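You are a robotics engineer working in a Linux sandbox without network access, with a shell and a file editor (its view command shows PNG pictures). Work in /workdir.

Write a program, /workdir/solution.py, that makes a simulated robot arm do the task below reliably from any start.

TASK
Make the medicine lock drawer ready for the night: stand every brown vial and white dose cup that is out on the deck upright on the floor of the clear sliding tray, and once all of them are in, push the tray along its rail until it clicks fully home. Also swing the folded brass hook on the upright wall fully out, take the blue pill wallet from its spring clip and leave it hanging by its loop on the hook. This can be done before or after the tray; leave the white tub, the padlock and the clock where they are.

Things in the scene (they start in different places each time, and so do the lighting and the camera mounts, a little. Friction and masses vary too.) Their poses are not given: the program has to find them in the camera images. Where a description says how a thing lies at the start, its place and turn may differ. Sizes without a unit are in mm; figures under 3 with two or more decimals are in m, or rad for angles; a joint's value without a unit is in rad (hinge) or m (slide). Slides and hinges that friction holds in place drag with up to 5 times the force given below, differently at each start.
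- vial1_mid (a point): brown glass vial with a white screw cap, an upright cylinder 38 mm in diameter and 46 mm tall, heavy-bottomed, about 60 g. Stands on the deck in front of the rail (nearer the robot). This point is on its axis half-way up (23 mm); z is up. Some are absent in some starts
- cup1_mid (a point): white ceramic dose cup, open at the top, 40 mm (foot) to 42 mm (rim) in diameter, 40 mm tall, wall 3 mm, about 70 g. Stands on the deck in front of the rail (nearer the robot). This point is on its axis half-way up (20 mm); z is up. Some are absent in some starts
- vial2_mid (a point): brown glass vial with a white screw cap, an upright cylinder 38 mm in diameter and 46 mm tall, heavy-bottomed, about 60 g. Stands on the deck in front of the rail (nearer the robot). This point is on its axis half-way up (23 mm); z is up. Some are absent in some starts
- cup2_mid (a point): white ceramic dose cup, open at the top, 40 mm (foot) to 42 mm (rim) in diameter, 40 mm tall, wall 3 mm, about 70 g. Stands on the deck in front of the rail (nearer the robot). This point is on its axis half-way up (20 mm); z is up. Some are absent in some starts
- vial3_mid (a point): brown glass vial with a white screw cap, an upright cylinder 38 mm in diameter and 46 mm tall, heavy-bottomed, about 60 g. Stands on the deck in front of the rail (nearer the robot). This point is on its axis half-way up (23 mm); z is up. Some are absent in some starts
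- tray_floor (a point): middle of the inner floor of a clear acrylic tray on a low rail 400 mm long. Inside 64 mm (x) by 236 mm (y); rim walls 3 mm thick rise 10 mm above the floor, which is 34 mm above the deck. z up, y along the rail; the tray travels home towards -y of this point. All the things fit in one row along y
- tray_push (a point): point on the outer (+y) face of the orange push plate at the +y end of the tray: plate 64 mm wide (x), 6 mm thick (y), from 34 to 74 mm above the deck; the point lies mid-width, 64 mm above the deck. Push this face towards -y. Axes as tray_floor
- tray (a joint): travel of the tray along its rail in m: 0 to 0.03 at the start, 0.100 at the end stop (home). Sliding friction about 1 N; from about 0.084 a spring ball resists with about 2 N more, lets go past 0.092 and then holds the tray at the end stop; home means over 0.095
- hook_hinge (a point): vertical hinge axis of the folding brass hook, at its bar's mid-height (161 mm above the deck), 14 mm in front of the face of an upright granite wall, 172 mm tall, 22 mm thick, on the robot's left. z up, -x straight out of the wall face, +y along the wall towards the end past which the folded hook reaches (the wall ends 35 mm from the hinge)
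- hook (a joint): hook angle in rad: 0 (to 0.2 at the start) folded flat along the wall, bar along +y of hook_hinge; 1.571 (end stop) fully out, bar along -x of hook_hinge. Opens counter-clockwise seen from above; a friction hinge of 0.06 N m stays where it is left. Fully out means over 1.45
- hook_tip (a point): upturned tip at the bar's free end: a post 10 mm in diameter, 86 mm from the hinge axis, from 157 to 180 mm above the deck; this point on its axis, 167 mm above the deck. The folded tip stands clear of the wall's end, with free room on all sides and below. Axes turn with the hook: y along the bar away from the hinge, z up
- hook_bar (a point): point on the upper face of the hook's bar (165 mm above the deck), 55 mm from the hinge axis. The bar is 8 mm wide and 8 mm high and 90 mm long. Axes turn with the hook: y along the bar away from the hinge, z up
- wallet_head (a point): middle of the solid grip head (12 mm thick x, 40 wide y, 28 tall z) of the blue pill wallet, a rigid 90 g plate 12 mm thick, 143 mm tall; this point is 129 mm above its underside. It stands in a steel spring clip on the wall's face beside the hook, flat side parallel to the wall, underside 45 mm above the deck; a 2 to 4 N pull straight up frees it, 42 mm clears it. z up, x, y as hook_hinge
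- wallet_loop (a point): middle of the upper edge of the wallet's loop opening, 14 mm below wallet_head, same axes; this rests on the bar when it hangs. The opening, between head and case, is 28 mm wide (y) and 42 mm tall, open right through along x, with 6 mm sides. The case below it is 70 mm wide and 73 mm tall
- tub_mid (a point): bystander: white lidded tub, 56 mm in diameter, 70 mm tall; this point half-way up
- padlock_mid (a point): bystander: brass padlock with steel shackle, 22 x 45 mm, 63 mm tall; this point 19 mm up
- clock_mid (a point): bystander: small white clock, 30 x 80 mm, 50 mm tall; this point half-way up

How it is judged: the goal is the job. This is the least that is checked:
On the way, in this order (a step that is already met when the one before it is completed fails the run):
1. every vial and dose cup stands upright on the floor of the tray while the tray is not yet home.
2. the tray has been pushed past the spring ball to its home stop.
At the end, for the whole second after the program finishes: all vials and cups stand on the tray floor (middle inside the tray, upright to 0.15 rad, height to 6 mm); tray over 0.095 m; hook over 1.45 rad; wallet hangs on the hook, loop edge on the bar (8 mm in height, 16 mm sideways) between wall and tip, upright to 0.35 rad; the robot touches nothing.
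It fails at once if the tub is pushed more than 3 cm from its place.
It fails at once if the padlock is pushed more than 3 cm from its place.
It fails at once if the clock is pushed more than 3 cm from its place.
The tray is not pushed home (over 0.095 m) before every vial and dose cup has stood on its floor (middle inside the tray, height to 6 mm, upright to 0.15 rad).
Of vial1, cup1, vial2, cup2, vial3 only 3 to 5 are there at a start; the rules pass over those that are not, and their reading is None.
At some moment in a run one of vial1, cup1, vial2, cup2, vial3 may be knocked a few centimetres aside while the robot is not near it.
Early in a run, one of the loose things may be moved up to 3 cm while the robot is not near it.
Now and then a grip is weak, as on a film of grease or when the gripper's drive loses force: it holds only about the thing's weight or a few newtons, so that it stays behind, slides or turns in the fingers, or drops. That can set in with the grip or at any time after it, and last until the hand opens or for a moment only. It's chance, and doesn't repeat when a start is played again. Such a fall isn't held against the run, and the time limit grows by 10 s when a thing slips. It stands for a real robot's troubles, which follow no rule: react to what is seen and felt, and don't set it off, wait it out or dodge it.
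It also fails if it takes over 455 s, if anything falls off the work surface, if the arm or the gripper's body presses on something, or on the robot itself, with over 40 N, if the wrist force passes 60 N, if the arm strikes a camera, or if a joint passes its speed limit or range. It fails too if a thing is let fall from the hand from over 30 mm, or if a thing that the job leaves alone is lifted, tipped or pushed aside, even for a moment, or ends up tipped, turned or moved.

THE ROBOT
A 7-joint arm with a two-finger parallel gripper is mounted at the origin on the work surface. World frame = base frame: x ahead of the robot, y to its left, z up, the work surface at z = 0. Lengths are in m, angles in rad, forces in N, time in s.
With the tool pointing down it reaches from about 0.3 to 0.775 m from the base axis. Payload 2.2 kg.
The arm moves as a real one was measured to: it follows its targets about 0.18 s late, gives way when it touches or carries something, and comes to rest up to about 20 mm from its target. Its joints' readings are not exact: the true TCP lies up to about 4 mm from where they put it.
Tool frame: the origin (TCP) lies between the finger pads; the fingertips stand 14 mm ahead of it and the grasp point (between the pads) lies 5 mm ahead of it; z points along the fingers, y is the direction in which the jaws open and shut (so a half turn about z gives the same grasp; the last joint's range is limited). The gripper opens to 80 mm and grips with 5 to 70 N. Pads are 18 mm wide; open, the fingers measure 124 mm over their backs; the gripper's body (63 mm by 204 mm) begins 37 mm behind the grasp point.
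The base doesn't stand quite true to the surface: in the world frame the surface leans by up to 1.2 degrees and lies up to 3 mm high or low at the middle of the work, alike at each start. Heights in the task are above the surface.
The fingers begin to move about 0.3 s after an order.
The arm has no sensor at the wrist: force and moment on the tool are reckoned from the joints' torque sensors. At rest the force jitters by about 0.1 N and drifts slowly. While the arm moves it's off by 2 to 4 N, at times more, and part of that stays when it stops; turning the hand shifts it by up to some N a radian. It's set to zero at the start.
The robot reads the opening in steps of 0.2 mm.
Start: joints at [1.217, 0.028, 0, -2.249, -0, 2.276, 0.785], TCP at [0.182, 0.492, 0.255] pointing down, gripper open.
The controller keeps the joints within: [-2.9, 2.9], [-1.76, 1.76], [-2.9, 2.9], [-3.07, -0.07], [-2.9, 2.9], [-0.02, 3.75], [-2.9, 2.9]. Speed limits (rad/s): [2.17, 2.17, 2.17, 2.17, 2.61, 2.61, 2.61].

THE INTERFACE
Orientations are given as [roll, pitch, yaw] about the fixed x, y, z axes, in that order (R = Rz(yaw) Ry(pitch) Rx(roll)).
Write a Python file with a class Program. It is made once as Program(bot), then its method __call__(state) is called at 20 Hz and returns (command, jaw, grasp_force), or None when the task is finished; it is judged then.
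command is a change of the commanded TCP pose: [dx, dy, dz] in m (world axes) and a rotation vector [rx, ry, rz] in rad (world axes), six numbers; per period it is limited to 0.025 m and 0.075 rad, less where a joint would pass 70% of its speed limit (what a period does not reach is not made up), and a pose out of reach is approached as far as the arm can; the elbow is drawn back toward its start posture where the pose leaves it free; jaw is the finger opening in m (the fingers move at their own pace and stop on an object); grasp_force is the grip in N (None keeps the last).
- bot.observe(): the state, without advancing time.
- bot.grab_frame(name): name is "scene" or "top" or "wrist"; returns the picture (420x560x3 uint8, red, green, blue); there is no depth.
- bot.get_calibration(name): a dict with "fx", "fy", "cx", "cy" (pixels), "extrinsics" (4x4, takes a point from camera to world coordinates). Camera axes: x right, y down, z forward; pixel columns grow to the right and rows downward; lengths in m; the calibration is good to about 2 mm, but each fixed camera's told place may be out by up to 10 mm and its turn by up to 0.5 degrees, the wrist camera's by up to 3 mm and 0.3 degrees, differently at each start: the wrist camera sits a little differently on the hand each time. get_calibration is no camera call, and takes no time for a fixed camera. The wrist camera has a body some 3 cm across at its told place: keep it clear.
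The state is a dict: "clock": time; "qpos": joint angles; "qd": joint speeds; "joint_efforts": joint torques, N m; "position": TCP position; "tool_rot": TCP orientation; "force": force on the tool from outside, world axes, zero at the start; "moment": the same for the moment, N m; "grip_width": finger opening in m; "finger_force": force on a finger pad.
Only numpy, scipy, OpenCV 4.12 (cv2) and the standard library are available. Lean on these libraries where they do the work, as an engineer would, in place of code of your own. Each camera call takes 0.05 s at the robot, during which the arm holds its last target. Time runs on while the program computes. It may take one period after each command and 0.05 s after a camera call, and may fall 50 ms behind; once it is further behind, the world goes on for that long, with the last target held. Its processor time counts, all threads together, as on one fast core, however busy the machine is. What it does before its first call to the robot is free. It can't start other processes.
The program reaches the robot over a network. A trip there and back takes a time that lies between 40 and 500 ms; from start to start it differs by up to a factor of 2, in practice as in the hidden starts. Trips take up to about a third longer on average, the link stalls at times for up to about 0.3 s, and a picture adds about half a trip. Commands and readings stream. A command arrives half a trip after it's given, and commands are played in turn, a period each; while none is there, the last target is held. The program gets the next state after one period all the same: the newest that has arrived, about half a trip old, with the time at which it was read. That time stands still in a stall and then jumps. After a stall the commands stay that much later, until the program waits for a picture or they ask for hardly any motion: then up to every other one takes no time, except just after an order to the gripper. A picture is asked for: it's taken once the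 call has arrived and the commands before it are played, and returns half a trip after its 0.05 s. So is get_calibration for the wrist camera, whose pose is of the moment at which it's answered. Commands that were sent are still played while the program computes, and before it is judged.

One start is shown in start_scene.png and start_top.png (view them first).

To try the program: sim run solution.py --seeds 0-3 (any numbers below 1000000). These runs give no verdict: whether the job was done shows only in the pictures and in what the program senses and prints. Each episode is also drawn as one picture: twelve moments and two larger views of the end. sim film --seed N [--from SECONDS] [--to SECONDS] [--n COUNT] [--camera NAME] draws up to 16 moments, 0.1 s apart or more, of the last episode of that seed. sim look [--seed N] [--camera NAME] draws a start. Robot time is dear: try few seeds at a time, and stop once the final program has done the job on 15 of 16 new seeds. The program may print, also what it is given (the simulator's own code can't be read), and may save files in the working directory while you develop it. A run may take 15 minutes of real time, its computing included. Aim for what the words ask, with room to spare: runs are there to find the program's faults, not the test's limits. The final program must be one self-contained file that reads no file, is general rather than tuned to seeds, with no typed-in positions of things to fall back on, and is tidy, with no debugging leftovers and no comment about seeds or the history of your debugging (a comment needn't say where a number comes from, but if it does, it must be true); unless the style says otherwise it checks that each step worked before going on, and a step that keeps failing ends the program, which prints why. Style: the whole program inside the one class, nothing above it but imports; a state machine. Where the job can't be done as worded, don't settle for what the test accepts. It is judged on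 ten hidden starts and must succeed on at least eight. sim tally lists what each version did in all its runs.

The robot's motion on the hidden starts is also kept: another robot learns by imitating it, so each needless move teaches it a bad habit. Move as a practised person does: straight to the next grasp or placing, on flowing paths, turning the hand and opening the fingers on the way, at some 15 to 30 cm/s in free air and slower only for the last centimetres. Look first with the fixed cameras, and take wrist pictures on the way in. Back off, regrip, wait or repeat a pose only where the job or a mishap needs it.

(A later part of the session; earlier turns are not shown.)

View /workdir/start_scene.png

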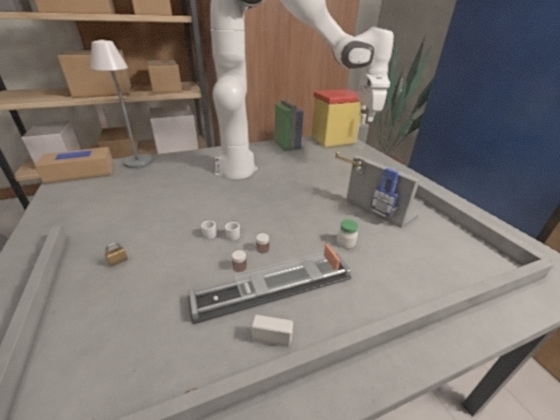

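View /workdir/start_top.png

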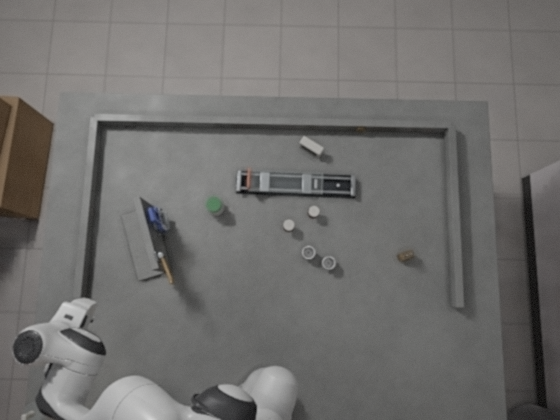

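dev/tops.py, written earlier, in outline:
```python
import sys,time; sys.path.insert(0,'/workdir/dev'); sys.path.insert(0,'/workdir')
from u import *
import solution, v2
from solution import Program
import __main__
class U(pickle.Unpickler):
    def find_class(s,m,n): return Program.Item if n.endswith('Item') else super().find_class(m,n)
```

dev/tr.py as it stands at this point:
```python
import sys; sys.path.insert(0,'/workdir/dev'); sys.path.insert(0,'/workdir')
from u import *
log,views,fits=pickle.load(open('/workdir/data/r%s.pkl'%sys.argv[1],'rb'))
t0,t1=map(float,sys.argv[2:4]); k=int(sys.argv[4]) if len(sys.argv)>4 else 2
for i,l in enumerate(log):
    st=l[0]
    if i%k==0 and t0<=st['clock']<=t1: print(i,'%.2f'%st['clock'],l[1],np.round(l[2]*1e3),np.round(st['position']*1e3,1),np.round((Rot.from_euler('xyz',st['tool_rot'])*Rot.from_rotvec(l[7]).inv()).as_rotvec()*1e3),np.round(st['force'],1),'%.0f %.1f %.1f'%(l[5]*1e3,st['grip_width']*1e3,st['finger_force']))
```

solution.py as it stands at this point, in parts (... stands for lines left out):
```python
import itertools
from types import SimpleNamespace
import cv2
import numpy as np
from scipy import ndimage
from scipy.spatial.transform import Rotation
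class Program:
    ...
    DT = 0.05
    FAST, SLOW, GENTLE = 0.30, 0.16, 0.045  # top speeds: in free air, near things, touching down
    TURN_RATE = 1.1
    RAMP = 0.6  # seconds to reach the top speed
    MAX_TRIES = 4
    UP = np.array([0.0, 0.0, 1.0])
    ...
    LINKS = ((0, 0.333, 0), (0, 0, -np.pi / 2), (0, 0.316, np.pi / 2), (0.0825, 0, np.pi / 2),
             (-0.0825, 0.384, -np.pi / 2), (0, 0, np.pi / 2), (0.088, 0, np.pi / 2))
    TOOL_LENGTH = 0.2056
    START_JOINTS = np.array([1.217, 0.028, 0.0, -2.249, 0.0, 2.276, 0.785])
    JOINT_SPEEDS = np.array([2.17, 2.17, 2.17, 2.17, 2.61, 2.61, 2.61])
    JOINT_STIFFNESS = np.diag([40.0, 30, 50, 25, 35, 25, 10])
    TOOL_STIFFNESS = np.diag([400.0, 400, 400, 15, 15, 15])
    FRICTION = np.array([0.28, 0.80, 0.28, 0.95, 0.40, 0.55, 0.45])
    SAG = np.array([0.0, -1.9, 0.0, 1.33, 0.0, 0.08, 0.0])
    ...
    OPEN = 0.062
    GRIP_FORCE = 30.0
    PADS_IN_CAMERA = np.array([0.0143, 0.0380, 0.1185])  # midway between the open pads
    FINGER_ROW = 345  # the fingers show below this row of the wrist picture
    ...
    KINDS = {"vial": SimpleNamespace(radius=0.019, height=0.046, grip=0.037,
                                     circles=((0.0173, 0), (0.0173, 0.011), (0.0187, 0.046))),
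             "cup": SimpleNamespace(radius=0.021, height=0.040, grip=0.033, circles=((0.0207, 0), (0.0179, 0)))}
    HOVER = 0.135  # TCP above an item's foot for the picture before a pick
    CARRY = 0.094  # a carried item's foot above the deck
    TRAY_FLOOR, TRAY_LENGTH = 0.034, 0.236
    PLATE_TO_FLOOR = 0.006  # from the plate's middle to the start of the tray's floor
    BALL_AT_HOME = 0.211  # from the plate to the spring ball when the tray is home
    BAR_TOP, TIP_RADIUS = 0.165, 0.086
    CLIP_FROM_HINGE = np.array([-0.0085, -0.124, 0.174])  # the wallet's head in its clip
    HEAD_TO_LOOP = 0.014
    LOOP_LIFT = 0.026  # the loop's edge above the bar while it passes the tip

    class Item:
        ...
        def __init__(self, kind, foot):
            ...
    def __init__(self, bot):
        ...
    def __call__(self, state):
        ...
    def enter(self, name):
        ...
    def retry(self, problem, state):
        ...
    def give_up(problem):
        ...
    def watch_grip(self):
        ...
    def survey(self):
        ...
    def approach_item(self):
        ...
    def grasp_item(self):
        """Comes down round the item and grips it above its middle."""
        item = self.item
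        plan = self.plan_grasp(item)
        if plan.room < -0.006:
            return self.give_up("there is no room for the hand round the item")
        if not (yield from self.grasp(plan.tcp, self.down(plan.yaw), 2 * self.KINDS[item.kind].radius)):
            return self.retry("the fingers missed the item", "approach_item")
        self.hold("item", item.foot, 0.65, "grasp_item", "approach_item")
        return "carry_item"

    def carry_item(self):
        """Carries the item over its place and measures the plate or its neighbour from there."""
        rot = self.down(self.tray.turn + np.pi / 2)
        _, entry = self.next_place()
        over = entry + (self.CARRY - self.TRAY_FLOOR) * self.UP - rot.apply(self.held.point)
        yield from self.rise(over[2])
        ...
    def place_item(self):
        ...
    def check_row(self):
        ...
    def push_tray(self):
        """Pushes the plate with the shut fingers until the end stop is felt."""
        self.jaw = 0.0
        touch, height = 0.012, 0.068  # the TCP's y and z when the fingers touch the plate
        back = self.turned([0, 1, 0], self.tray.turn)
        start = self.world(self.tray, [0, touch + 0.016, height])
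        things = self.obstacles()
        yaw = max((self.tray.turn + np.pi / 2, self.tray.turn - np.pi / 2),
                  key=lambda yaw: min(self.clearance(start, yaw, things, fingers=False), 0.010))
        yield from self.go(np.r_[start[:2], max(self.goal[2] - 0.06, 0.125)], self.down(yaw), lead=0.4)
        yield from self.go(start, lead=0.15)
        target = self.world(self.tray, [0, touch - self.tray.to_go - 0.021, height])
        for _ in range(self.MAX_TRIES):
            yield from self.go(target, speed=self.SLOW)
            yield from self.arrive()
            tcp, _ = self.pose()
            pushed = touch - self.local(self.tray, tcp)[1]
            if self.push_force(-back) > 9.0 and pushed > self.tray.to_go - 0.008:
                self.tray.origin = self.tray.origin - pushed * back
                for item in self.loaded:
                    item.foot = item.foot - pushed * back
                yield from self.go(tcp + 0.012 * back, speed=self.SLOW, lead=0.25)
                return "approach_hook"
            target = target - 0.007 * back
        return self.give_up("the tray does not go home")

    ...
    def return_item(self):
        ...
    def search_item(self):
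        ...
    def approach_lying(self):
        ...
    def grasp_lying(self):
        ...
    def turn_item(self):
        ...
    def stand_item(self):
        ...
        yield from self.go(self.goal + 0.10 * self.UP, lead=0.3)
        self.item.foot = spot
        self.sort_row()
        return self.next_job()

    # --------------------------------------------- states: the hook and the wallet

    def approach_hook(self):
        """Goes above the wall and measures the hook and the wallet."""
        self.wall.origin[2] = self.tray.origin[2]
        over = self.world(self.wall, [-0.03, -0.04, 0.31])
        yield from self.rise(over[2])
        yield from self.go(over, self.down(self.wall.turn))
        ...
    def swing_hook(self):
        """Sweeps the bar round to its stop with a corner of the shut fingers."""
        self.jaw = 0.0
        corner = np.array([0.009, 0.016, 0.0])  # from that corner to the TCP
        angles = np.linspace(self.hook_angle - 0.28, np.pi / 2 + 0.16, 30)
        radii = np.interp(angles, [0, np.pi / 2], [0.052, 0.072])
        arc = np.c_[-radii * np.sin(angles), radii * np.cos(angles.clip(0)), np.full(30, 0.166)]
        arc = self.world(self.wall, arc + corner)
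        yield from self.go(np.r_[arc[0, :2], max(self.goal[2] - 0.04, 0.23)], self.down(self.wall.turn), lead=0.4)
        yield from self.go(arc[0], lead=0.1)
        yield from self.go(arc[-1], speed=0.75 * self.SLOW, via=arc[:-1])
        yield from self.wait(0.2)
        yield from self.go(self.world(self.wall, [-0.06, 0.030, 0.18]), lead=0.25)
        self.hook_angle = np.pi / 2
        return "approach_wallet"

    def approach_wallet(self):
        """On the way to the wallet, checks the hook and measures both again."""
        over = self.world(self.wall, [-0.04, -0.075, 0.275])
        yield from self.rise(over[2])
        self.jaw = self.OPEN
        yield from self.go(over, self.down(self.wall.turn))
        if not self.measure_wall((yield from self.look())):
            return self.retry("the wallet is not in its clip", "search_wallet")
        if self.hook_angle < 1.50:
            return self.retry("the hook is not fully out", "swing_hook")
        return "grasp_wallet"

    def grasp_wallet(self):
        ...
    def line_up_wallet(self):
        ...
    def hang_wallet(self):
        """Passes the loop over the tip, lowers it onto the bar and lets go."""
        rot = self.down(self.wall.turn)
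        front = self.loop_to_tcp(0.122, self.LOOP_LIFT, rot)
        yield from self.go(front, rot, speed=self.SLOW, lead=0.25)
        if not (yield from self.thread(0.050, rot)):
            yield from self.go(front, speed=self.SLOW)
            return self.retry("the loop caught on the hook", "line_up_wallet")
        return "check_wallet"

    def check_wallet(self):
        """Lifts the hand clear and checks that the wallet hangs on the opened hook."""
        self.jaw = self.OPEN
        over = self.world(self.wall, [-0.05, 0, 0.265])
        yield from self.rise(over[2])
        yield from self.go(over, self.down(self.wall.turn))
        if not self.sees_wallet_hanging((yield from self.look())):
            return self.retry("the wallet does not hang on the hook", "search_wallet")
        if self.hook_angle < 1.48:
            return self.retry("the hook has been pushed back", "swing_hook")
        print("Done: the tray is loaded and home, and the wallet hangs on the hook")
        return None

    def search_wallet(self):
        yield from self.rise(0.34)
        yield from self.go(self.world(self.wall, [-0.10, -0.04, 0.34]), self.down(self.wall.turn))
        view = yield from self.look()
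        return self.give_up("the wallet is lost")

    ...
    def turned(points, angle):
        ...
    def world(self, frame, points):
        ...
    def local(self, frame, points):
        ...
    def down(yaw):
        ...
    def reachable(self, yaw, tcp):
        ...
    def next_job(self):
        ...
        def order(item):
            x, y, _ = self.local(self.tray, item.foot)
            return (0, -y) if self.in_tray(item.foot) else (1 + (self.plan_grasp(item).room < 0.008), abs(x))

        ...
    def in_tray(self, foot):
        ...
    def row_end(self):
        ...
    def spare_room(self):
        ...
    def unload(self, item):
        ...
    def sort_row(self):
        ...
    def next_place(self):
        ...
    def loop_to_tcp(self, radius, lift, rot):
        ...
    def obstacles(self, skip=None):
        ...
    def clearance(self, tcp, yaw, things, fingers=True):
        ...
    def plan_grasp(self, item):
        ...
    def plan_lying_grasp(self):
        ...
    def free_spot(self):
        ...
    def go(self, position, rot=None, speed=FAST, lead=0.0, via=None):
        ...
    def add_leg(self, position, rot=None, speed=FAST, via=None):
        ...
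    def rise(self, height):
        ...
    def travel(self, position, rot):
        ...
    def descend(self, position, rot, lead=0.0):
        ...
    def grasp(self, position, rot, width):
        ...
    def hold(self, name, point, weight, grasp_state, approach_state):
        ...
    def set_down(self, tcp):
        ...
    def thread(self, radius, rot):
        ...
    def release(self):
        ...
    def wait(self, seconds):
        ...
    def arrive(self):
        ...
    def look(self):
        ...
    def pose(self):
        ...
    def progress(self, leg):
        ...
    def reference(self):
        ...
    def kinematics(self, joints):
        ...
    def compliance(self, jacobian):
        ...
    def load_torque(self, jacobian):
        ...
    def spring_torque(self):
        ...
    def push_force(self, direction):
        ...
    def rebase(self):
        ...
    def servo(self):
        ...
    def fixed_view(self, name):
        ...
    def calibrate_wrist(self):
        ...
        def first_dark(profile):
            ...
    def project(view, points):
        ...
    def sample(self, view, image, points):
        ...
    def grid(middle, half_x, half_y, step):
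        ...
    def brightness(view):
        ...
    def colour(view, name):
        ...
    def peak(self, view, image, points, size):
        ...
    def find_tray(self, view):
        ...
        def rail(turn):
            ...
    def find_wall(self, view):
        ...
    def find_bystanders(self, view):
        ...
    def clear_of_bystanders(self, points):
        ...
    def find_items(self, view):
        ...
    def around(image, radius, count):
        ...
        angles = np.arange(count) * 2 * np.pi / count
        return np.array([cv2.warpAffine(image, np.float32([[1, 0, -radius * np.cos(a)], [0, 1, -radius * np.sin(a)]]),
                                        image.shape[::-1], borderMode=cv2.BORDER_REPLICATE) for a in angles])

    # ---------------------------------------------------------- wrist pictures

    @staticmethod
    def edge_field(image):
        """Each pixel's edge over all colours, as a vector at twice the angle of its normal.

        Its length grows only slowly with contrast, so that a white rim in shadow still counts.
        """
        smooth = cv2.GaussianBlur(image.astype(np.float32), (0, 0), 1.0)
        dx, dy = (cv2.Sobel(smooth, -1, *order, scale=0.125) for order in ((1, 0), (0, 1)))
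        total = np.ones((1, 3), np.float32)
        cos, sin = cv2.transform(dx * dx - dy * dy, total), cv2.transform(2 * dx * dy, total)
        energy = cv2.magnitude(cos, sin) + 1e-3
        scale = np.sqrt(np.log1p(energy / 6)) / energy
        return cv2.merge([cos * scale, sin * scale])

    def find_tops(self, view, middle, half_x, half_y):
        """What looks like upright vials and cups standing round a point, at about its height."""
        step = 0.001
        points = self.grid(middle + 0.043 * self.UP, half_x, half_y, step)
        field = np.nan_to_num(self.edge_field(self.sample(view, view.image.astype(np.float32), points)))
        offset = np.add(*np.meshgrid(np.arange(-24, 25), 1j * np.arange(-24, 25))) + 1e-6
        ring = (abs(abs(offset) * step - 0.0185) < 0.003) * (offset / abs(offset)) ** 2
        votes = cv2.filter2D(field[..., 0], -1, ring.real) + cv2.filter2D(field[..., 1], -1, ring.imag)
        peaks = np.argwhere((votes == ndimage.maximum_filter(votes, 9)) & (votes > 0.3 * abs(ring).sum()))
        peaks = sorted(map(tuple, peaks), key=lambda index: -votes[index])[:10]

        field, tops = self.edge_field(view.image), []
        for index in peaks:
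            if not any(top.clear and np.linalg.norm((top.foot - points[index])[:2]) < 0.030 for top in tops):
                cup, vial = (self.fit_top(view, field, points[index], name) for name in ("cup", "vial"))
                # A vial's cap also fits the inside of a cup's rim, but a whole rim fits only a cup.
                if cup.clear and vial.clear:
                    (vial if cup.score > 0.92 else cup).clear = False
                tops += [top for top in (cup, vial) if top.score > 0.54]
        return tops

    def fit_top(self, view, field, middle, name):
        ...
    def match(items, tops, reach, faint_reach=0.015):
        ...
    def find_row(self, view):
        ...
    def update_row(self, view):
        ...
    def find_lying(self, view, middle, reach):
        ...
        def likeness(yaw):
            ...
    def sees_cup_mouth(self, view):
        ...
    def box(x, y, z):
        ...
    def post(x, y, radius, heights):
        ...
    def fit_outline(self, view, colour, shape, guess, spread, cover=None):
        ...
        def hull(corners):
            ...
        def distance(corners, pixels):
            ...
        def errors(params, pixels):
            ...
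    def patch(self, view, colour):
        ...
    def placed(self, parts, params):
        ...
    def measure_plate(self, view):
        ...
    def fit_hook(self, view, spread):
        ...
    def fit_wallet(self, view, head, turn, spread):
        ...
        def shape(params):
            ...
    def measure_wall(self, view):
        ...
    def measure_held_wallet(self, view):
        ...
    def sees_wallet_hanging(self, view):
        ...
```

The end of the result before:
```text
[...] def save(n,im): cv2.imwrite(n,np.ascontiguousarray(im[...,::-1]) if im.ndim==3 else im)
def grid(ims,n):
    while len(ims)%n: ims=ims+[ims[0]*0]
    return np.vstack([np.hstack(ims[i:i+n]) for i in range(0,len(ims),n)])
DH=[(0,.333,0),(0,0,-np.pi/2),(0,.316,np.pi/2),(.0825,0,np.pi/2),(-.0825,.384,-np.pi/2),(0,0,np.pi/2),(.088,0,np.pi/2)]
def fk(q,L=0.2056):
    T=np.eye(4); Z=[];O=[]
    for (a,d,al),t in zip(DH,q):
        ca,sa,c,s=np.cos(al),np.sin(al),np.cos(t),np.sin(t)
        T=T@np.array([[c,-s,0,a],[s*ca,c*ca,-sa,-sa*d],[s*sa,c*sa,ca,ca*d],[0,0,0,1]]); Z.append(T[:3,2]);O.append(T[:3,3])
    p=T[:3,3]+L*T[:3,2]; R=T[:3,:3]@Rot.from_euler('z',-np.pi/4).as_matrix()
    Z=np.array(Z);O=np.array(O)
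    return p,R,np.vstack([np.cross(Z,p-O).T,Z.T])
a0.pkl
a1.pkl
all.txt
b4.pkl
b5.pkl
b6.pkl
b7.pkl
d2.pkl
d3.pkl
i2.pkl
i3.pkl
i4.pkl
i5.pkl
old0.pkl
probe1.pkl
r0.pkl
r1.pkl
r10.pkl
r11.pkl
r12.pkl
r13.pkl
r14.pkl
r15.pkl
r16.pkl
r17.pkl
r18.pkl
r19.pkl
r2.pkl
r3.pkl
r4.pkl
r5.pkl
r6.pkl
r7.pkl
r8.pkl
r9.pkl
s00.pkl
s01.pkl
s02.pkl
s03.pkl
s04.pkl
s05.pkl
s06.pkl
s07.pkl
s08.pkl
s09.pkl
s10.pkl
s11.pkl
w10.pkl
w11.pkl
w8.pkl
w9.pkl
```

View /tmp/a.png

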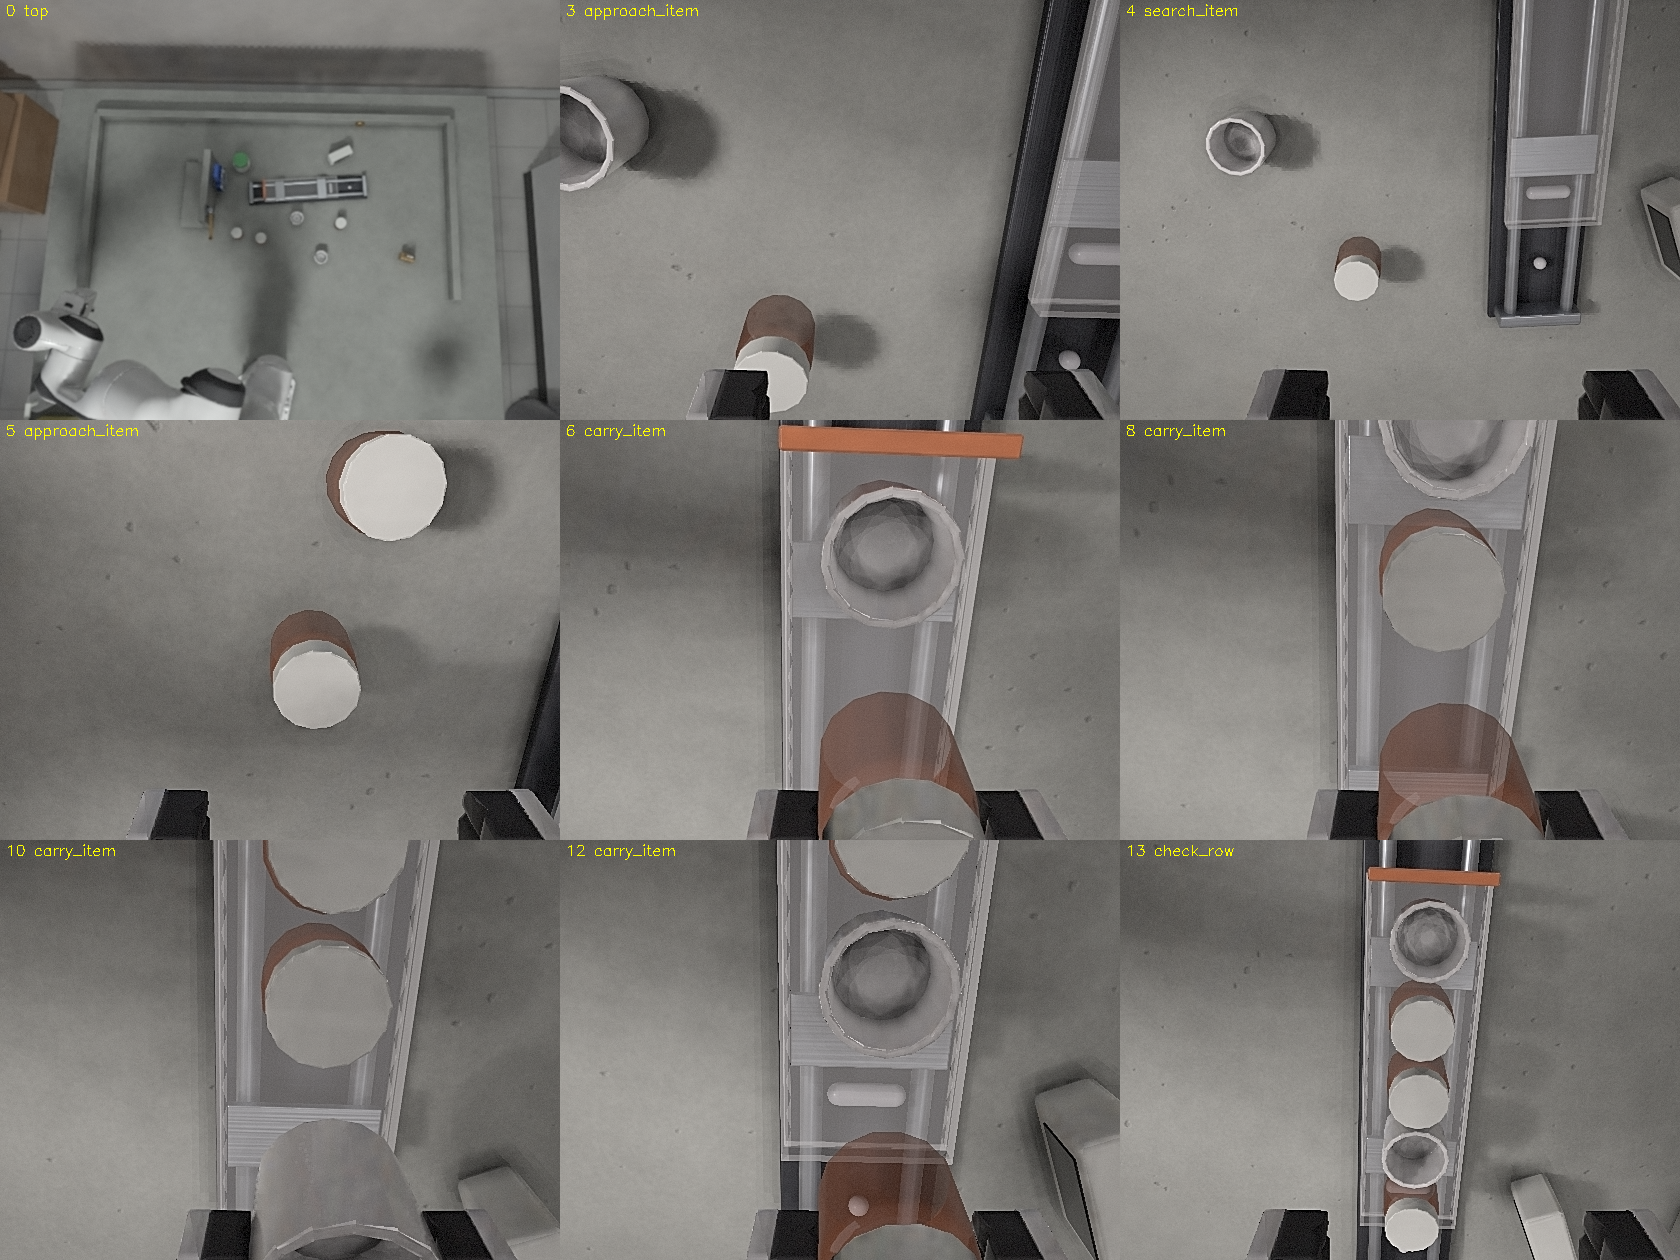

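```bash
cd /workdir && cp solution.py dev/v3.py && python3 dev/tops.py data/r1[2-9].pkl data/r[4-7].pkl > /tmp/t0.txt; grep -E "carry|check|MISS" /tmp/t0.txt | cut -c1-200
```

```text
12 2 carry 0.18s ok [] other [('vial', 0.56), ('cup', 0.54)]
12 4 carry 0.16s ok [('vial', [13, 5, 0], 0.71)] other [('vial', 0.6)]
12 6 carry 0.16s ok [('vial', [1, 0, 0], 0.75)] other [('cup', 0.62)]
12 8 carry 0.16s ok [('cup', [1, -1, 0], 0.75)] other [('vial', 0.58), ('vial', 0.71)]
12 9 check 0.14s ok [('vial', [0, -4, 0], 0.98), ('vial', [0, -5, 0], 0.98), ('cup', [-1, -4, 5], 0.97), ('vial', [1, -6, 2], 0.98)] other [('vial', 1.0), ('cup', 0.79), ('cup', 0.76), ('cup', 0.76)]
13 2 carry 0.19s ok [] other [('vial', 0.62)]
13 4 carry 0.19s ok [('vial', [1, 2, -1], 0.98)] other [('cup', 0.61)]
13 6 carry 0.15s ok [('cup', [1, 0, 0], 0.94)] other [('vial', 0.83), ('vial', 0.6)]
13 8 carry 0.13s ok [('vial', [0, 3, -2], 0.98)] other [('cup', 0.64)]
13 10 carry 0.16s ok [('cup', [1, 0, -1], 0.96)] other [('vial', 0.85)]
13 11 check 0.16s ok [('vial', [3, 5, -3], 1.0), ('cup', [0, -5, -1], 1.0), ('vial', [1, -6, -2], 1.0), ('cup', [1, -5, 2], 1.0), ('vial', [1, -5, -1], 0.96)] other [('vial', 1.0), ('vial', 1.0), ('cu
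14 2 carry 0.16s ok [] other []
14 4 carry 0.15s MISS [] other []
14 7 carry 0.15s ok [('vial', [0, 7, 1], 0.56)] other []
14 9 carry 0.16s ok [('cup', [0, 1, 0], 0.75)] other [('vial', 0.83)]
14 11 carry 0.16s ok [('cup', [0, 1, 0], 0.79)] other [('vial', 0.81), ('vial', 0.58)]
14 12 check 0.13s ok [('vial', [0, 1, 2], 0.9), ('cup', [-11, 11, 4], 1.0), ('cup', [0, -3, 5], 0.98), ('vial', [0, -6, 5], 0.98)] other [('vial', 1.0), ('vial', 0.75), ('cup', 0.81), ('cup', 0.61)]
15 2 carry 0.15s ok [] other []
15 4 carry 0.16s ok [('cup', [1, 1, 0], 0.68)] other [('vial', 0.73)]
15 6 carry 0.16s ok [('cup', [0, -5, 1], 0.85)] other [('vial', 0.96), ('vial', 0.58)]
15 7 check 0.17s ok [('cup', [11, -20, 2], 0.95), ('cup', [-1, -4, 0], 0.97), ('vial', [-1, -4, 0], 0.83)] other [('vial', 1.0), ('vial', 1.0), ('cup', 0.59)]
16 2 carry 0.17s ok [] other []
16 4 carry 0.16s ok [('vial', [1, 0, 0], 0.77)] other []
16 6 carry 0.14s ok [('vial', [1, 0, 0], 0.75)] other []
16 7 check 0.13s ok [('vial', [-4, -3, 2], 0.9), ('vial', [-4, -5, 2], 0.94), ('vial', [-4, -5, 3], 0.94)] other [('cup', 0.72), ('cup', 0.66), ('cup', 0.62)]
17 2 carry 0.19s ok [] other [('vial', 0.54)]
17 4 carry 0.18s ok [('vial', [-1, 1, -4], 0.94)] other [('cup', 0.58)]
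17 6 carry 0.15s ok [('vial', [-1, 3, -2], 0.96)] other [('cup', 0.66)]
17 9 carry 0.16s ok [('cup', [-1, -1, -2], 0.98)] other [('vial', 0.79), ('vial', 0.54)]
17 10 check 0.14s ok [('vial', [0, -4, -2], 1.0), ('vial', [0, -5, -2], 1.0), ('cup', [0, -4, 2], 1.0), ('vial', [-1, -5, -2], 1.0)] other [('vial', 1.0), ('cup', 0.75), ('cup', 0.72), ('cup', 0.78)]
18 2 carry 0.16s ok [] other [('vial', 0.62)]
18 3 appro 0.22s MISS [] other [('cup', 0.61), ('vial', 0.58), ('cup', 0.56), ('vial', 0.62), ('vial', 0.71)]
18 4 searc 0.16s MISS [] other [('cup', 0.57), ('vial', 0.54)]
18 6 carry 0.14s ok [('cup', [0, 0, 0], 0.86)] other [('vial', 0.85), ('vial', 0.54)]
18 8 carry 0.16s ok [('vial', [-1, 2, 0], 0.73)] other [('cup', 0.59)]
18 10 carry 0.12s ok [('vial', [-1, 0, -2], 0.9)] other [('cup', 0.56)]
18 12 carry 0.11s ok [('cup', [-1, 1, 0], 0.77)] other [('vial', 0.88)]
18 13 check 0.12s ok [('cup', [0, -6, -2], 0.95), ('vial', [1, -6, -3], 0.98), ('vial', [1, -6, 1], 1.0), ('cup', [1, -6, 1], 0.99), ('vial', [2, -11, -2], 1.0)] other [('vial', 1.0), ('vial', 0.98), 
19 2 carry 0.17s ok [] other [('vial', 0.54)]
19 4 carry 0.17s ok [('vial', [1, 1, 0], 0.71)] other []
19 6 carry 0.12s ok [('vial', [0, 3, 0], 0.69)] other [('cup', 0.66)]
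19 7 check 0.08s ok [('vial', [-1, -3, -2], 0.9), ('vial', [-2, -4, -1], 0.96), ('cup', [-1, -2, 2], 0.97)] other [('vial', 1.0), ('cup', 0.72), ('cup', 0.62)]
r4 11 carry 0.12s ok [('cup', [3, 7, 0], 0.61)] other [('vial', 0.75), ('vial', 0.71), ('vial', 0.58)]
r5 10 searc 0.14s MISS [] other [('cup', 0.84), ('vial', 0.98), ('cup', 0.57), ('vial', 0.56)]
r6 2 carry 0.12s ok [] other []
r6 4 carry 0.14s ok [('cup', [0, 0, 0], 0.83)] other [('vial', 0.9), ('vial', 0.56)]
r6 7 carry 0.17s ok [('cup', [-1, 7, 0], 0.76)] other [('vial', 0.9)]
r6 10 carry 0.17s ok [('cup', [-1, 7, 1], 0.73)] other [('vial', 0.88)]
r6 13 carry 0.16s ok [('cup', [-1, 7, 1], 0.73)] other [('vial', 0.71)]
r6 16 carry 0.12s ok [('cup', [-1, 7, 0], 0.75)] other [('vial', 0.79)]
r7 2 carry 0.17s ok [] other [('vial', 0.54)]
r7 4 carry 0.16s ok [('cup', [0, 0, 0], 0.96)] other [('vial', 0.88), ('vial', 0.54)]
r7 6 carry 0.17s ok [('vial', [-1, 0, 0], 1.0)] other [('cup', 0.69)]
r7 8 carry 0.16s ok [('cup', [0, 0, 0], 0.95)] other [('vial', 0.79), ('vial', 0.65)]
r7 9 check 0.13s ok [('cup', [0, -5, 0], 0.99), ('vial', [0, -5, -2], 0.98), ('cup', [0, -4, 2], 0.98), ('vial', [0, -3, 0], 1.0)] other [('vial', 0.94), ('vial', 1.0), ('cup', 0.78), ('cup', 0.74)]
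```

```bash
cd /workdir && python3 - <<'P'
import re
s=open('solution.py').read()
s=s.replace('''    def edge_field(image):
''','''    def edge_field(image, blur=1.0):
''').replace('''        smooth = cv2.GaussianBlur(image.astype(np.float32), (0, 0), 1.0)
        dx, dy = (cv2.Sobel(smooth, -1, *order, scale=0.125) for''','''        smooth = cv2.GaussianBlur(image.astype(np.float32), (0, 0), blur)
        dx, dy = (cv2.Sobel(smooth, -1, *order, scale=blur ** EXP / 8) for''')
s=s.replace('''        field, tops = self.edge_field(view.image), []
''','''        facet = FAC * view.lens["fx"] / (view.eye[2] - points[0, 0, 2])  # how far the tops are from round, in pixels
        field, tops = self.edge_field(view.image, max(facet, 1.0)), []
''')
for f,e in ((0.0004,1),(0.0005,1),(0.0005,1.5),(0.00065,1)):
    open('dev/var_%d_%d.py'%(f*1e5,e*10),'w').write(s.replace('FAC',str(f)).replace('EXP',str(e)))
P
cat > dev/tops2.py <<'P'
import sys,importlib; sys.path.insert(0,'/workdir/dev'); sys.path.insert(0,'/workdir')
from tops import *
import glob
for m in sys.argv[1:]:
  M=importlib.import_module(m); sc=[];wrong=[];junk=[];miss=0
  for f in ['data/r%d.pkl'%i for i in (7,12,13,14,15,16,17,18,19)]:
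    log,views,fits=pickle.load(open(f,'rb')); P=M.Program(None)
    for k,(n,v,st,pk) in enumerate(views):
        if pk is None or n!='carry_item': continue
        P.tray,P.wall,P.items,P.loaded,P.item,P.held,P.hook_angle,P.wallet=loads(pk)
        r=P.find_tops(v,P.world(P.tray,[0,-.12,.034]),.06,.15)
        if P.loaded:
            t=P.loaded[-1]; near=[x for x in r if np.linalg.norm((x.foot-t.foot)[:2])<.02]
            a=[x for x in near if x.kind==t.kind]; b=[x for x in near if x.kind!=t.kind]
            sc.append((t.kind[0],round(max([x.score for x in a],default=0),2),round(max([x.score for x in b],default=0),2),np.round((max(a,key=lambda x:x.score).foot-t.foot)*1e3).astype(int).tolist() if a else None))
        junk+=[round(x.score,2) for x in r if P.in_tray(x.foot) and not any(np.linalg.norm((x.foot-t.foot)[:2])<.02 for t in P.loaded)]
  print(m); print(' '.join('%s%.2f/%.2f%s'%(a,b,c,str(d).replace(' ','')) for a,b,c,d in sc)); print('junk',np.array(junk))
P
python3 dev/tops2.py v3 var_40_10 var_50_10 var_50_15 var_65_10
```

```text
v3
c0.96/0.88[0,0,0] v1.00/0.69[-1,0,0] c0.95/0.79[0,0,0] v0.71/0.00[13,5,0] v0.75/0.62[1,0,0] c0.75/0.58[1,-1,0] v0.98/0.61[1,2,-1] c0.94/0.83[1,0,0] v0.98/0.64[0,3,-2] c0.96/0.85[1,0,-1] v0.00/0.00None v0.56/0.00[0,7,1] c0.75/0.83[0,1,0] c0.79/0.81[0,1,0] c0.68/0.73[1,1,0] c0.85/0.96[0,-5,1] v0.77/0.00[1,0,0] v0.75/0.00[1,0,0] v0.94/0.58[-1,1,-4] v0.96/0.66[-1,3,-2] c0.98/0.79[-1,-1,-2] c0.86/0.85[0,0,0] v0.73/0.59[-1,2,0] v0.90/0.56[-1,0,-2] c0.77/0.88[-1,1,0] v0.71/0.00[1,1,0] v0.69/0.66[0,3,0]
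junk [0.54 0.65 0.54 0.6  0.71 0.62 0.6  0.58 0.58 0.54 0.54 0.54 0.54]
var_40_10
c0.95/0.90[0,0,0] v1.00/0.69[-1,0,0] c0.95/0.98[0,0,0] v0.71/0.54[13,5,0] v0.75/0.69[1,0,0] c0.82/0.71[1,-1,0] v1.00/0.67[1,2,-1] c0.96/0.94[1,0,0] v0.98/0.72[0,3,-2] c0.97/0.94[0,0,-1] v0.71/0.00[1,2,0] v0.69/0.58[0,7,1] c0.72/0.77[1,1,0] c0.80/0.90[0,1,0] c0.69/0.81[1,1,0] c0.86/0.85[0,-5,1] v0.81/0.58[1,0,0] v0.73/0.57[1,0,0] v0.96/0.66[-1,1,-4] v0.96/0.67[-1,3,-2] c0.98/0.92[-1,-1,-2] c0.89/0.88[0,0,-1] v0.77/0.66[-1,2,0] v0.90/0.68[-1,0,-2] c0.78/0.88[-1,1,0] v0.79/0.58[0,1,0] v0.79/0.66[0,3,0]
junk [0.56 0.62 0.56 0.57 0.67 0.6  0.58 0.54 0.58 0.58 0.54 0.56 0.55 0.56 0.58 0.6  0.56]
var_50_10
c0.93/0.90[0,0,1] v1.00/0.75[-1,0,0] c0.95/0.98[0,0,0] v0.79/0.56[13,5,0] v0.77/0.69[1,0,0] c0.86/0.94[1,0,4] v1.00/0.72[1,2,-1] c0.97/0.96[1,0,0] v1.00/0.76[0,3,-2] c0.97/0.96[0,0,-1] v0.69/0.57[1,2,0] v0.71/0.64[0,7,1] c0.77/0.83[1,1,0] c0.85/0.90[0,1,2] c0.76/0.85[1,1,0] c0.88/0.83[0,-5,1] v0.79/0.60[1,0,0] v0.79/0.57[1,0,0] v0.96/0.70[-1,1,-4] v0.96/0.68[-1,3,-2] c0.99/0.96[-1,-1,-2] c0.89/0.88[0,0,-1] v0.81/0.69[-1,2,0] v0.94/0.69[-1,0,-2] c0.85/0.90[-1,1,0] v0.81/0.55[0,1,0] v0.83/0.66[0,4,0]
junk [0.58 0.54 0.71 0.6  0.57 0.67 0.58 0.62 0.58 0.6  0.56 0.67 0.54 0.56 0.65 0.6  0.54 0.62 0.54 0.56]
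var_50_15
c0.93/0.92[0,0,1] v1.00/0.77[-1,0,0] c0.95/0.98[0,0,0] v0.81/0.60[13,5,0] v0.77/0.71[1,0,0] c0.86/0.94[1,0,4] v1.00/0.72[1,2,-1] c0.98/0.96[1,0,0] v1.00/0.76[0,3,-2] c0.97/0.96[0,0,-1] v0.73/0.62[1,2,0] v0.71/0.64[0,7,1] c0.78/0.85[1,1,0] c0.86/0.90[0,1,2] c0.76/0.85[1,1,0] c0.88/0.83[0,-5,1] v0.83/0.60[0,0,0] v0.79/0.61[1,0,0] v0.96/0.73[-1,1,-4] v0.96/0.69[-1,3,-2] c0.99/0.96[-1,-1,-2] c0.89/0.88[0,0,-1] v0.81/0.71[-1,2,0] v0.94/0.73[-1,0,-2] c0.85/0.90[-1,1,0] v0.81/0.58[0,1,0] v0.85/0.70[0,3,-1]
junk [0.62 0.54 0.71 0.6  0.59 0.67 0.58 0.54 0.65 0.6  0.62 0.56 0.54 0.69 0.54 0.54 0.54 0.56 0.65 0.54 0.6  0.54 0.62 0.54 0.58]
var_65_10
c0.91/1.00[0,0,1] v1.00/0.74[-1,0,-1] c0.94/1.00[0,0,0] v0.79/0.60[13,5,0] v0.88/0.70[1,1,2] c0.89/0.94[1,0,3] v1.00/0.73[1,2,-1] c0.99/0.98[1,0,0] v1.00/0.90[0,3,-2] c0.96/0.98[0,0,-1] v0.65/0.59[1,2,0] v0.75/0.65[0,7,1] c0.79/0.92[1,1,0] c0.80/0.92[1,1,0] c0.83/0.94[1,1,0] c0.86/0.98[0,-5,1] v0.79/0.58[0,0,0] v0.83/0.69[1,0,0] v0.98/0.82[-1,1,-3] v1.00/0.89[-1,3,-2] c0.98/0.98[-1,-1,-2] c0.90/0.88[0,0,-1] v0.85/0.75[-1,1,-2] v0.96/0.73[-1,0,-1] c0.84/0.90[-1,1,0] v0.83/0.00[0,1,0] v0.81/0.64[0,4,0]
junk [0.62 0.59 0.73 0.55 0.65 0.57 0.67 0.55 0.56 0.65 0.54 0.62 0.54 0.65 0.56 0.65 0.54 0.56 0.56 0.54 0.6  0.58 0.54 0.6  0.62 0.62 0.54 0.54 0.73 0.58]
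```

```bash
cd /workdir && cp dev/var_40_10.py solution.py && python3 - <<'P'
s=open('solution.py').read()
def rep(a,b):
    global s
    assert s.count(a)==1,(a,s.count(a)); s=s.replace(a,b)
rep("scale=blur ** 1 / 8","scale=blur / 8")
rep('''        facet = 0.0004 * view.lens["fx"] / (view.eye[2] - points[0, 0, 2])  # how far the tops are from round, in pixels
        field, tops = self.edge_field(view.image, max(facet, 1.0)), []
''','''        # The tops are not quite round, so from close by their edges are blurred more.
        blur = max(0.0004 * view.lens["fx"] / (view.eye[2] - points[0, 0, 2]), 1.0)
        field, tops = self.edge_field(view.image, blur), []
''')
rep("BALL_AT_HOME = 0.211","BALL_AT_HOME = 0.218")
rep("touch - self.tray.to_go - 0.021, height","touch - self.tray.to_go - 0.027, height")
rep('''            if self.push_force(-back) > 9.0 and pushed > self.tray.to_go - 0.008:
''','''            # Friction and the spring ball together resist with 7 N at most.
            if self.push_force(-back) > 9.5 and pushed > self.tray.to_go - 0.020:
''')
rep('''            return (0, -y) if self.in_tray(item.foot) else (1 + (self.plan_grasp(item).room < 0.008), abs(x))
''','''            if self.in_tray(item.foot):
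                return 0, -y
            return 1, self.plan_grasp(item).room < 0.008, item is not self.item, abs(x)
''')
rep('''        yield from self.rise(0.34)
        yield from self.go(self.world(self.wall, [-0.10, -0.04, 0.34]), self.down(self.wall.turn))
        view = yield from self.look()
        return self.give_up("the wallet is lost")
''','''        """Looks whether the wallet has come to rest on the hook or in its clip."""
        self.jaw = self.OPEN
        over = self.world(self.wall, [-0.06, -0.04, 0.31])
        yield from self.rise(over[2])
        yield from self.go(over, self.down(self.wall.turn))
        view = yield from self.look()
        if self.sees_wallet_hanging(view):
            return "check_wallet"
        if self.measure_wall(view):
            return "approach_wallet"
        return self.give_up("the wallet is neither on the hook nor in its clip")
''')
open('solution.py','w').write(s)
P
cat dev/wall.py; cat > dev/wall2.py <<'P'
import sys; sys.path.insert(0,'/workdir/dev'); sys.path.insert(0,'/workdir')
from tops import *
for f in sys.argv[1:]:
    log,views,fits=pickle.load(open(f,'rb')); P=Program(None)
    for k,(n,v,st,pk) in enumerate(views):
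        if pk is None: continue
        def ld(): P.tray,P.wall,P.items,P.loaded,P.item,P.held,P.hook_angle,P.wallet=loads(pk)
        ld()
        if n in('approach_wallet','approach_hook'):
            h=P.fit_hook(v,[.012,.012,.001,.2]); P.wall.origin=h[:3]; g=P.world(P.wall,P.CLIP_FROM_HINGE); o=[]
            for sz,dz in ((.003,0),(.012,0),(.003,-.02),(.012,-.02),(.012,-.035)):
                w=P.fit_wallet(v,g+[0,0,dz],P.wall.turn,[.008,.008,sz,.06,.003,.003]); o.append(None if w is None else np.round((w[:3]-g)*1e3,1).tolist())
            print(f[5:-4],n[9:],*o)
        if n in('search_wallet','check_wallet'):
            a=P.sees_wallet_hanging(v); ld(); print(f,n,a,P.measure_wall(v))
P
python3 dev/wall2.py data/r1[3789].pkl data/r7.pkl data/w*.pkl
```

```text
import sys,time; sys.path.insert(0,'/workdir/dev'); sys.path.insert(0,'/workdir')
from u import *
from solution import Program
for a in sys.argv[1].split(','):
    if '=' in a: setattr(Program,a.split('=')[0],float(a.split('=')[1]))
ims=[]
for f in sys.argv[2:]:
    log,views,fits=pickle.load(open(f,'rb'))
    P=Program(None)
    for k,(n,v,st,pk) in enumerate(views):
        if pk is None or n not in('approach_hook','approach_wallet','carry_wallet','check_wallet'): continue
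        P.tray,P.wall,P.items,P.loaded,P.item,P.held,P.hook_angle,P.wallet=pickle.loads(pk); P.now=st; t=time.process_time(); P.wall.origin[2]=-.002
        h=P.fit_hook(v,[.01,.01,.002 if n=='carry_wallet' else .01,.2]); ah=P.last_fit
        tcp,rot=P.pose()
        g={'carry_wallet':lambda:tcp+rot.apply(P.held.head),'check_wallet':lambda:P.world(P.wall,[-.053,0,.179])}.get(n,lambda:P.world(P.wall,P.HEAD_IN_WALL))()
        w=P.fit_wallet(v,g,P.wall.turn,[.01,.01,.01,.06]+[.003 if 'app' in n else .1]*2); aw=P.last_fit
        print(f[-7:],n.ljust(15),h,'%.2f'%ah[1],w,'%.2f'%aw[1],None if w is None or h is None else P.turned(w[:3]-h[:3]*[1,1,0],-(h[3]-np.pi/2 if n!='approach_hook' else w[3])),'%.2f'%(time.process_time()-t))
        im=v.image.copy()
        for p in ah[0]+aw[0]: cv2.polylines(im,[np.rint(cv2.convexHull(Program.project(v,p).astype(np.float32))).astype(np.int32)],True,(0,255,0),1)
        ims.append(im)
save('/tmp/a.png',grid(ims,4))
r13 hook [-2.1, 4.1, -1.8] [0.9, 1.9, -7.4] [6.5, -2.1, -17.7] [3.1, 0.4, -11.3] [4.7, -0.8, -14.3]
r13 wallet [-1.4, 0.7, -2.7] [1.3, -1.0, -7.9] [6.5, -4.2, -18.1] [3.9, -2.6, -12.9] [5.9, -3.9, -17.0]
data/r13.pkl check_wallet True False
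r17 hook [0.5, 1.4, -2.7] [2.7, 0.2, -6.2] [8.1, -3.2, -15.7] [3.7, -0.4, -7.9] [4.6, -0.9, -9.3]
r17 wallet [-0.3, 0.7, -1.7] [2.0, -0.7, -6.2] [7.7, -4.1, -17.7] [5.3, -2.6, -12.5] [7.0, -3.6, -15.9]
data/r17.pkl check_wallet True False
r18 hook [-0.5, 3.1, -3.3] [2.4, 1.0, -8.7] [6.9, -2.1, -16.8] [3.5, 0.3, -10.7] [4.6, -0.5, -12.7]
r18 wallet [0.7, 2.4, -2.0] [1.0, 2.2, -2.7] [9.0, -3.4, -18.0] [1.5, 1.8, -3.6] [7.3, -2.3, -14.8]
data/r18.pkl check_wallet True False
r19 hook [0.0, 2.7, -0.8] [1.2, 1.7, -2.9] [9.7, -5.4, -18.6] [4.9, -1.2, -9.6] [8.4, -4.2, -16.1]
r19 wallet [1.1, 1.9, 0.4] [1.3, 1.7, -0.0] [9.7, -5.2, -18.3] [5.2, -1.6, -8.7] [9.3, -4.7, -17.0]
data/r19.pkl check_wallet True False
r7 hook [0.3, 3.5, -2.1] [1.8, 2.5, -4.8] [9.4, -2.1, -17.7] [4.8, 0.7, -10.0] [7.9, -1.1, -14.9]
r7 wallet [0.2, 1.5, -1.6] [1.7, 0.5, -4.7] [8.5, -3.9, -18.0] [3.7, -0.7, -8.5] [8.2, -3.7, -17.2]
data/r7.pkl check_wallet True False
w10 hook [-1.2, -5.0, -1.6] [1.4, -7.0, -6.9] [5.8, -11.1, -17.5] [3.2, -8.8, -11.5] [4.2, -9.7, -13.9]
w10 wallet [0.4, 0.7, -1.6] [2.1, -0.7, -5.3] [7.9, -5.2, -17.9] [3.1, -1.4, -7.4] [5.5, -3.3, -12.6]
data/w10.pkl search_wallet False False
w11 hook [0.8, -0.1, -2.0] [3.2, -2.4, -8.1] [7.8, -6.3, -18.3] [5.1, -3.9, -12.3] [7.2, -5.8, -17.0]
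w11 wallet [-0.5, 0.6, -2.9] [0.2, 0.1, -4.4] [6.6, -5.5, -18.9] [3.3, -2.7, -11.5] [6.5, -5.5, -18.7]
data/w11.pkl search_wallet False False
w8 hook [-0.9, -4.9, -2.0] [3.4, -6.4, -8.9] [7.1, -8.5, -18.1] [4.8, -7.1, -12.2] [6.0, -8.0, -15.8]
w8 wallet [0.3, 2.4, -2.3] [1.4, 1.9, -4.4] None [2.9, 1.2, -7.4] None
data/w8.pkl search_wallet False False
w9 hook [-1.3, -4.9, -0.6] [-0.7, -5.2, -1.7] [8.1, -9.1, -17.2] [0.8, -5.9, -4.4] [3.7, -7.3, -9.6]
w9 wallet [-0.1, 1.2, -1.3] [0.9, 0.8, -3.1] [7.3, -2.5, -16.3] [2.6, -0.0, -6.2] [4.1, -0.8, -9.3]
data/w9.pkl search_wallet False False
```

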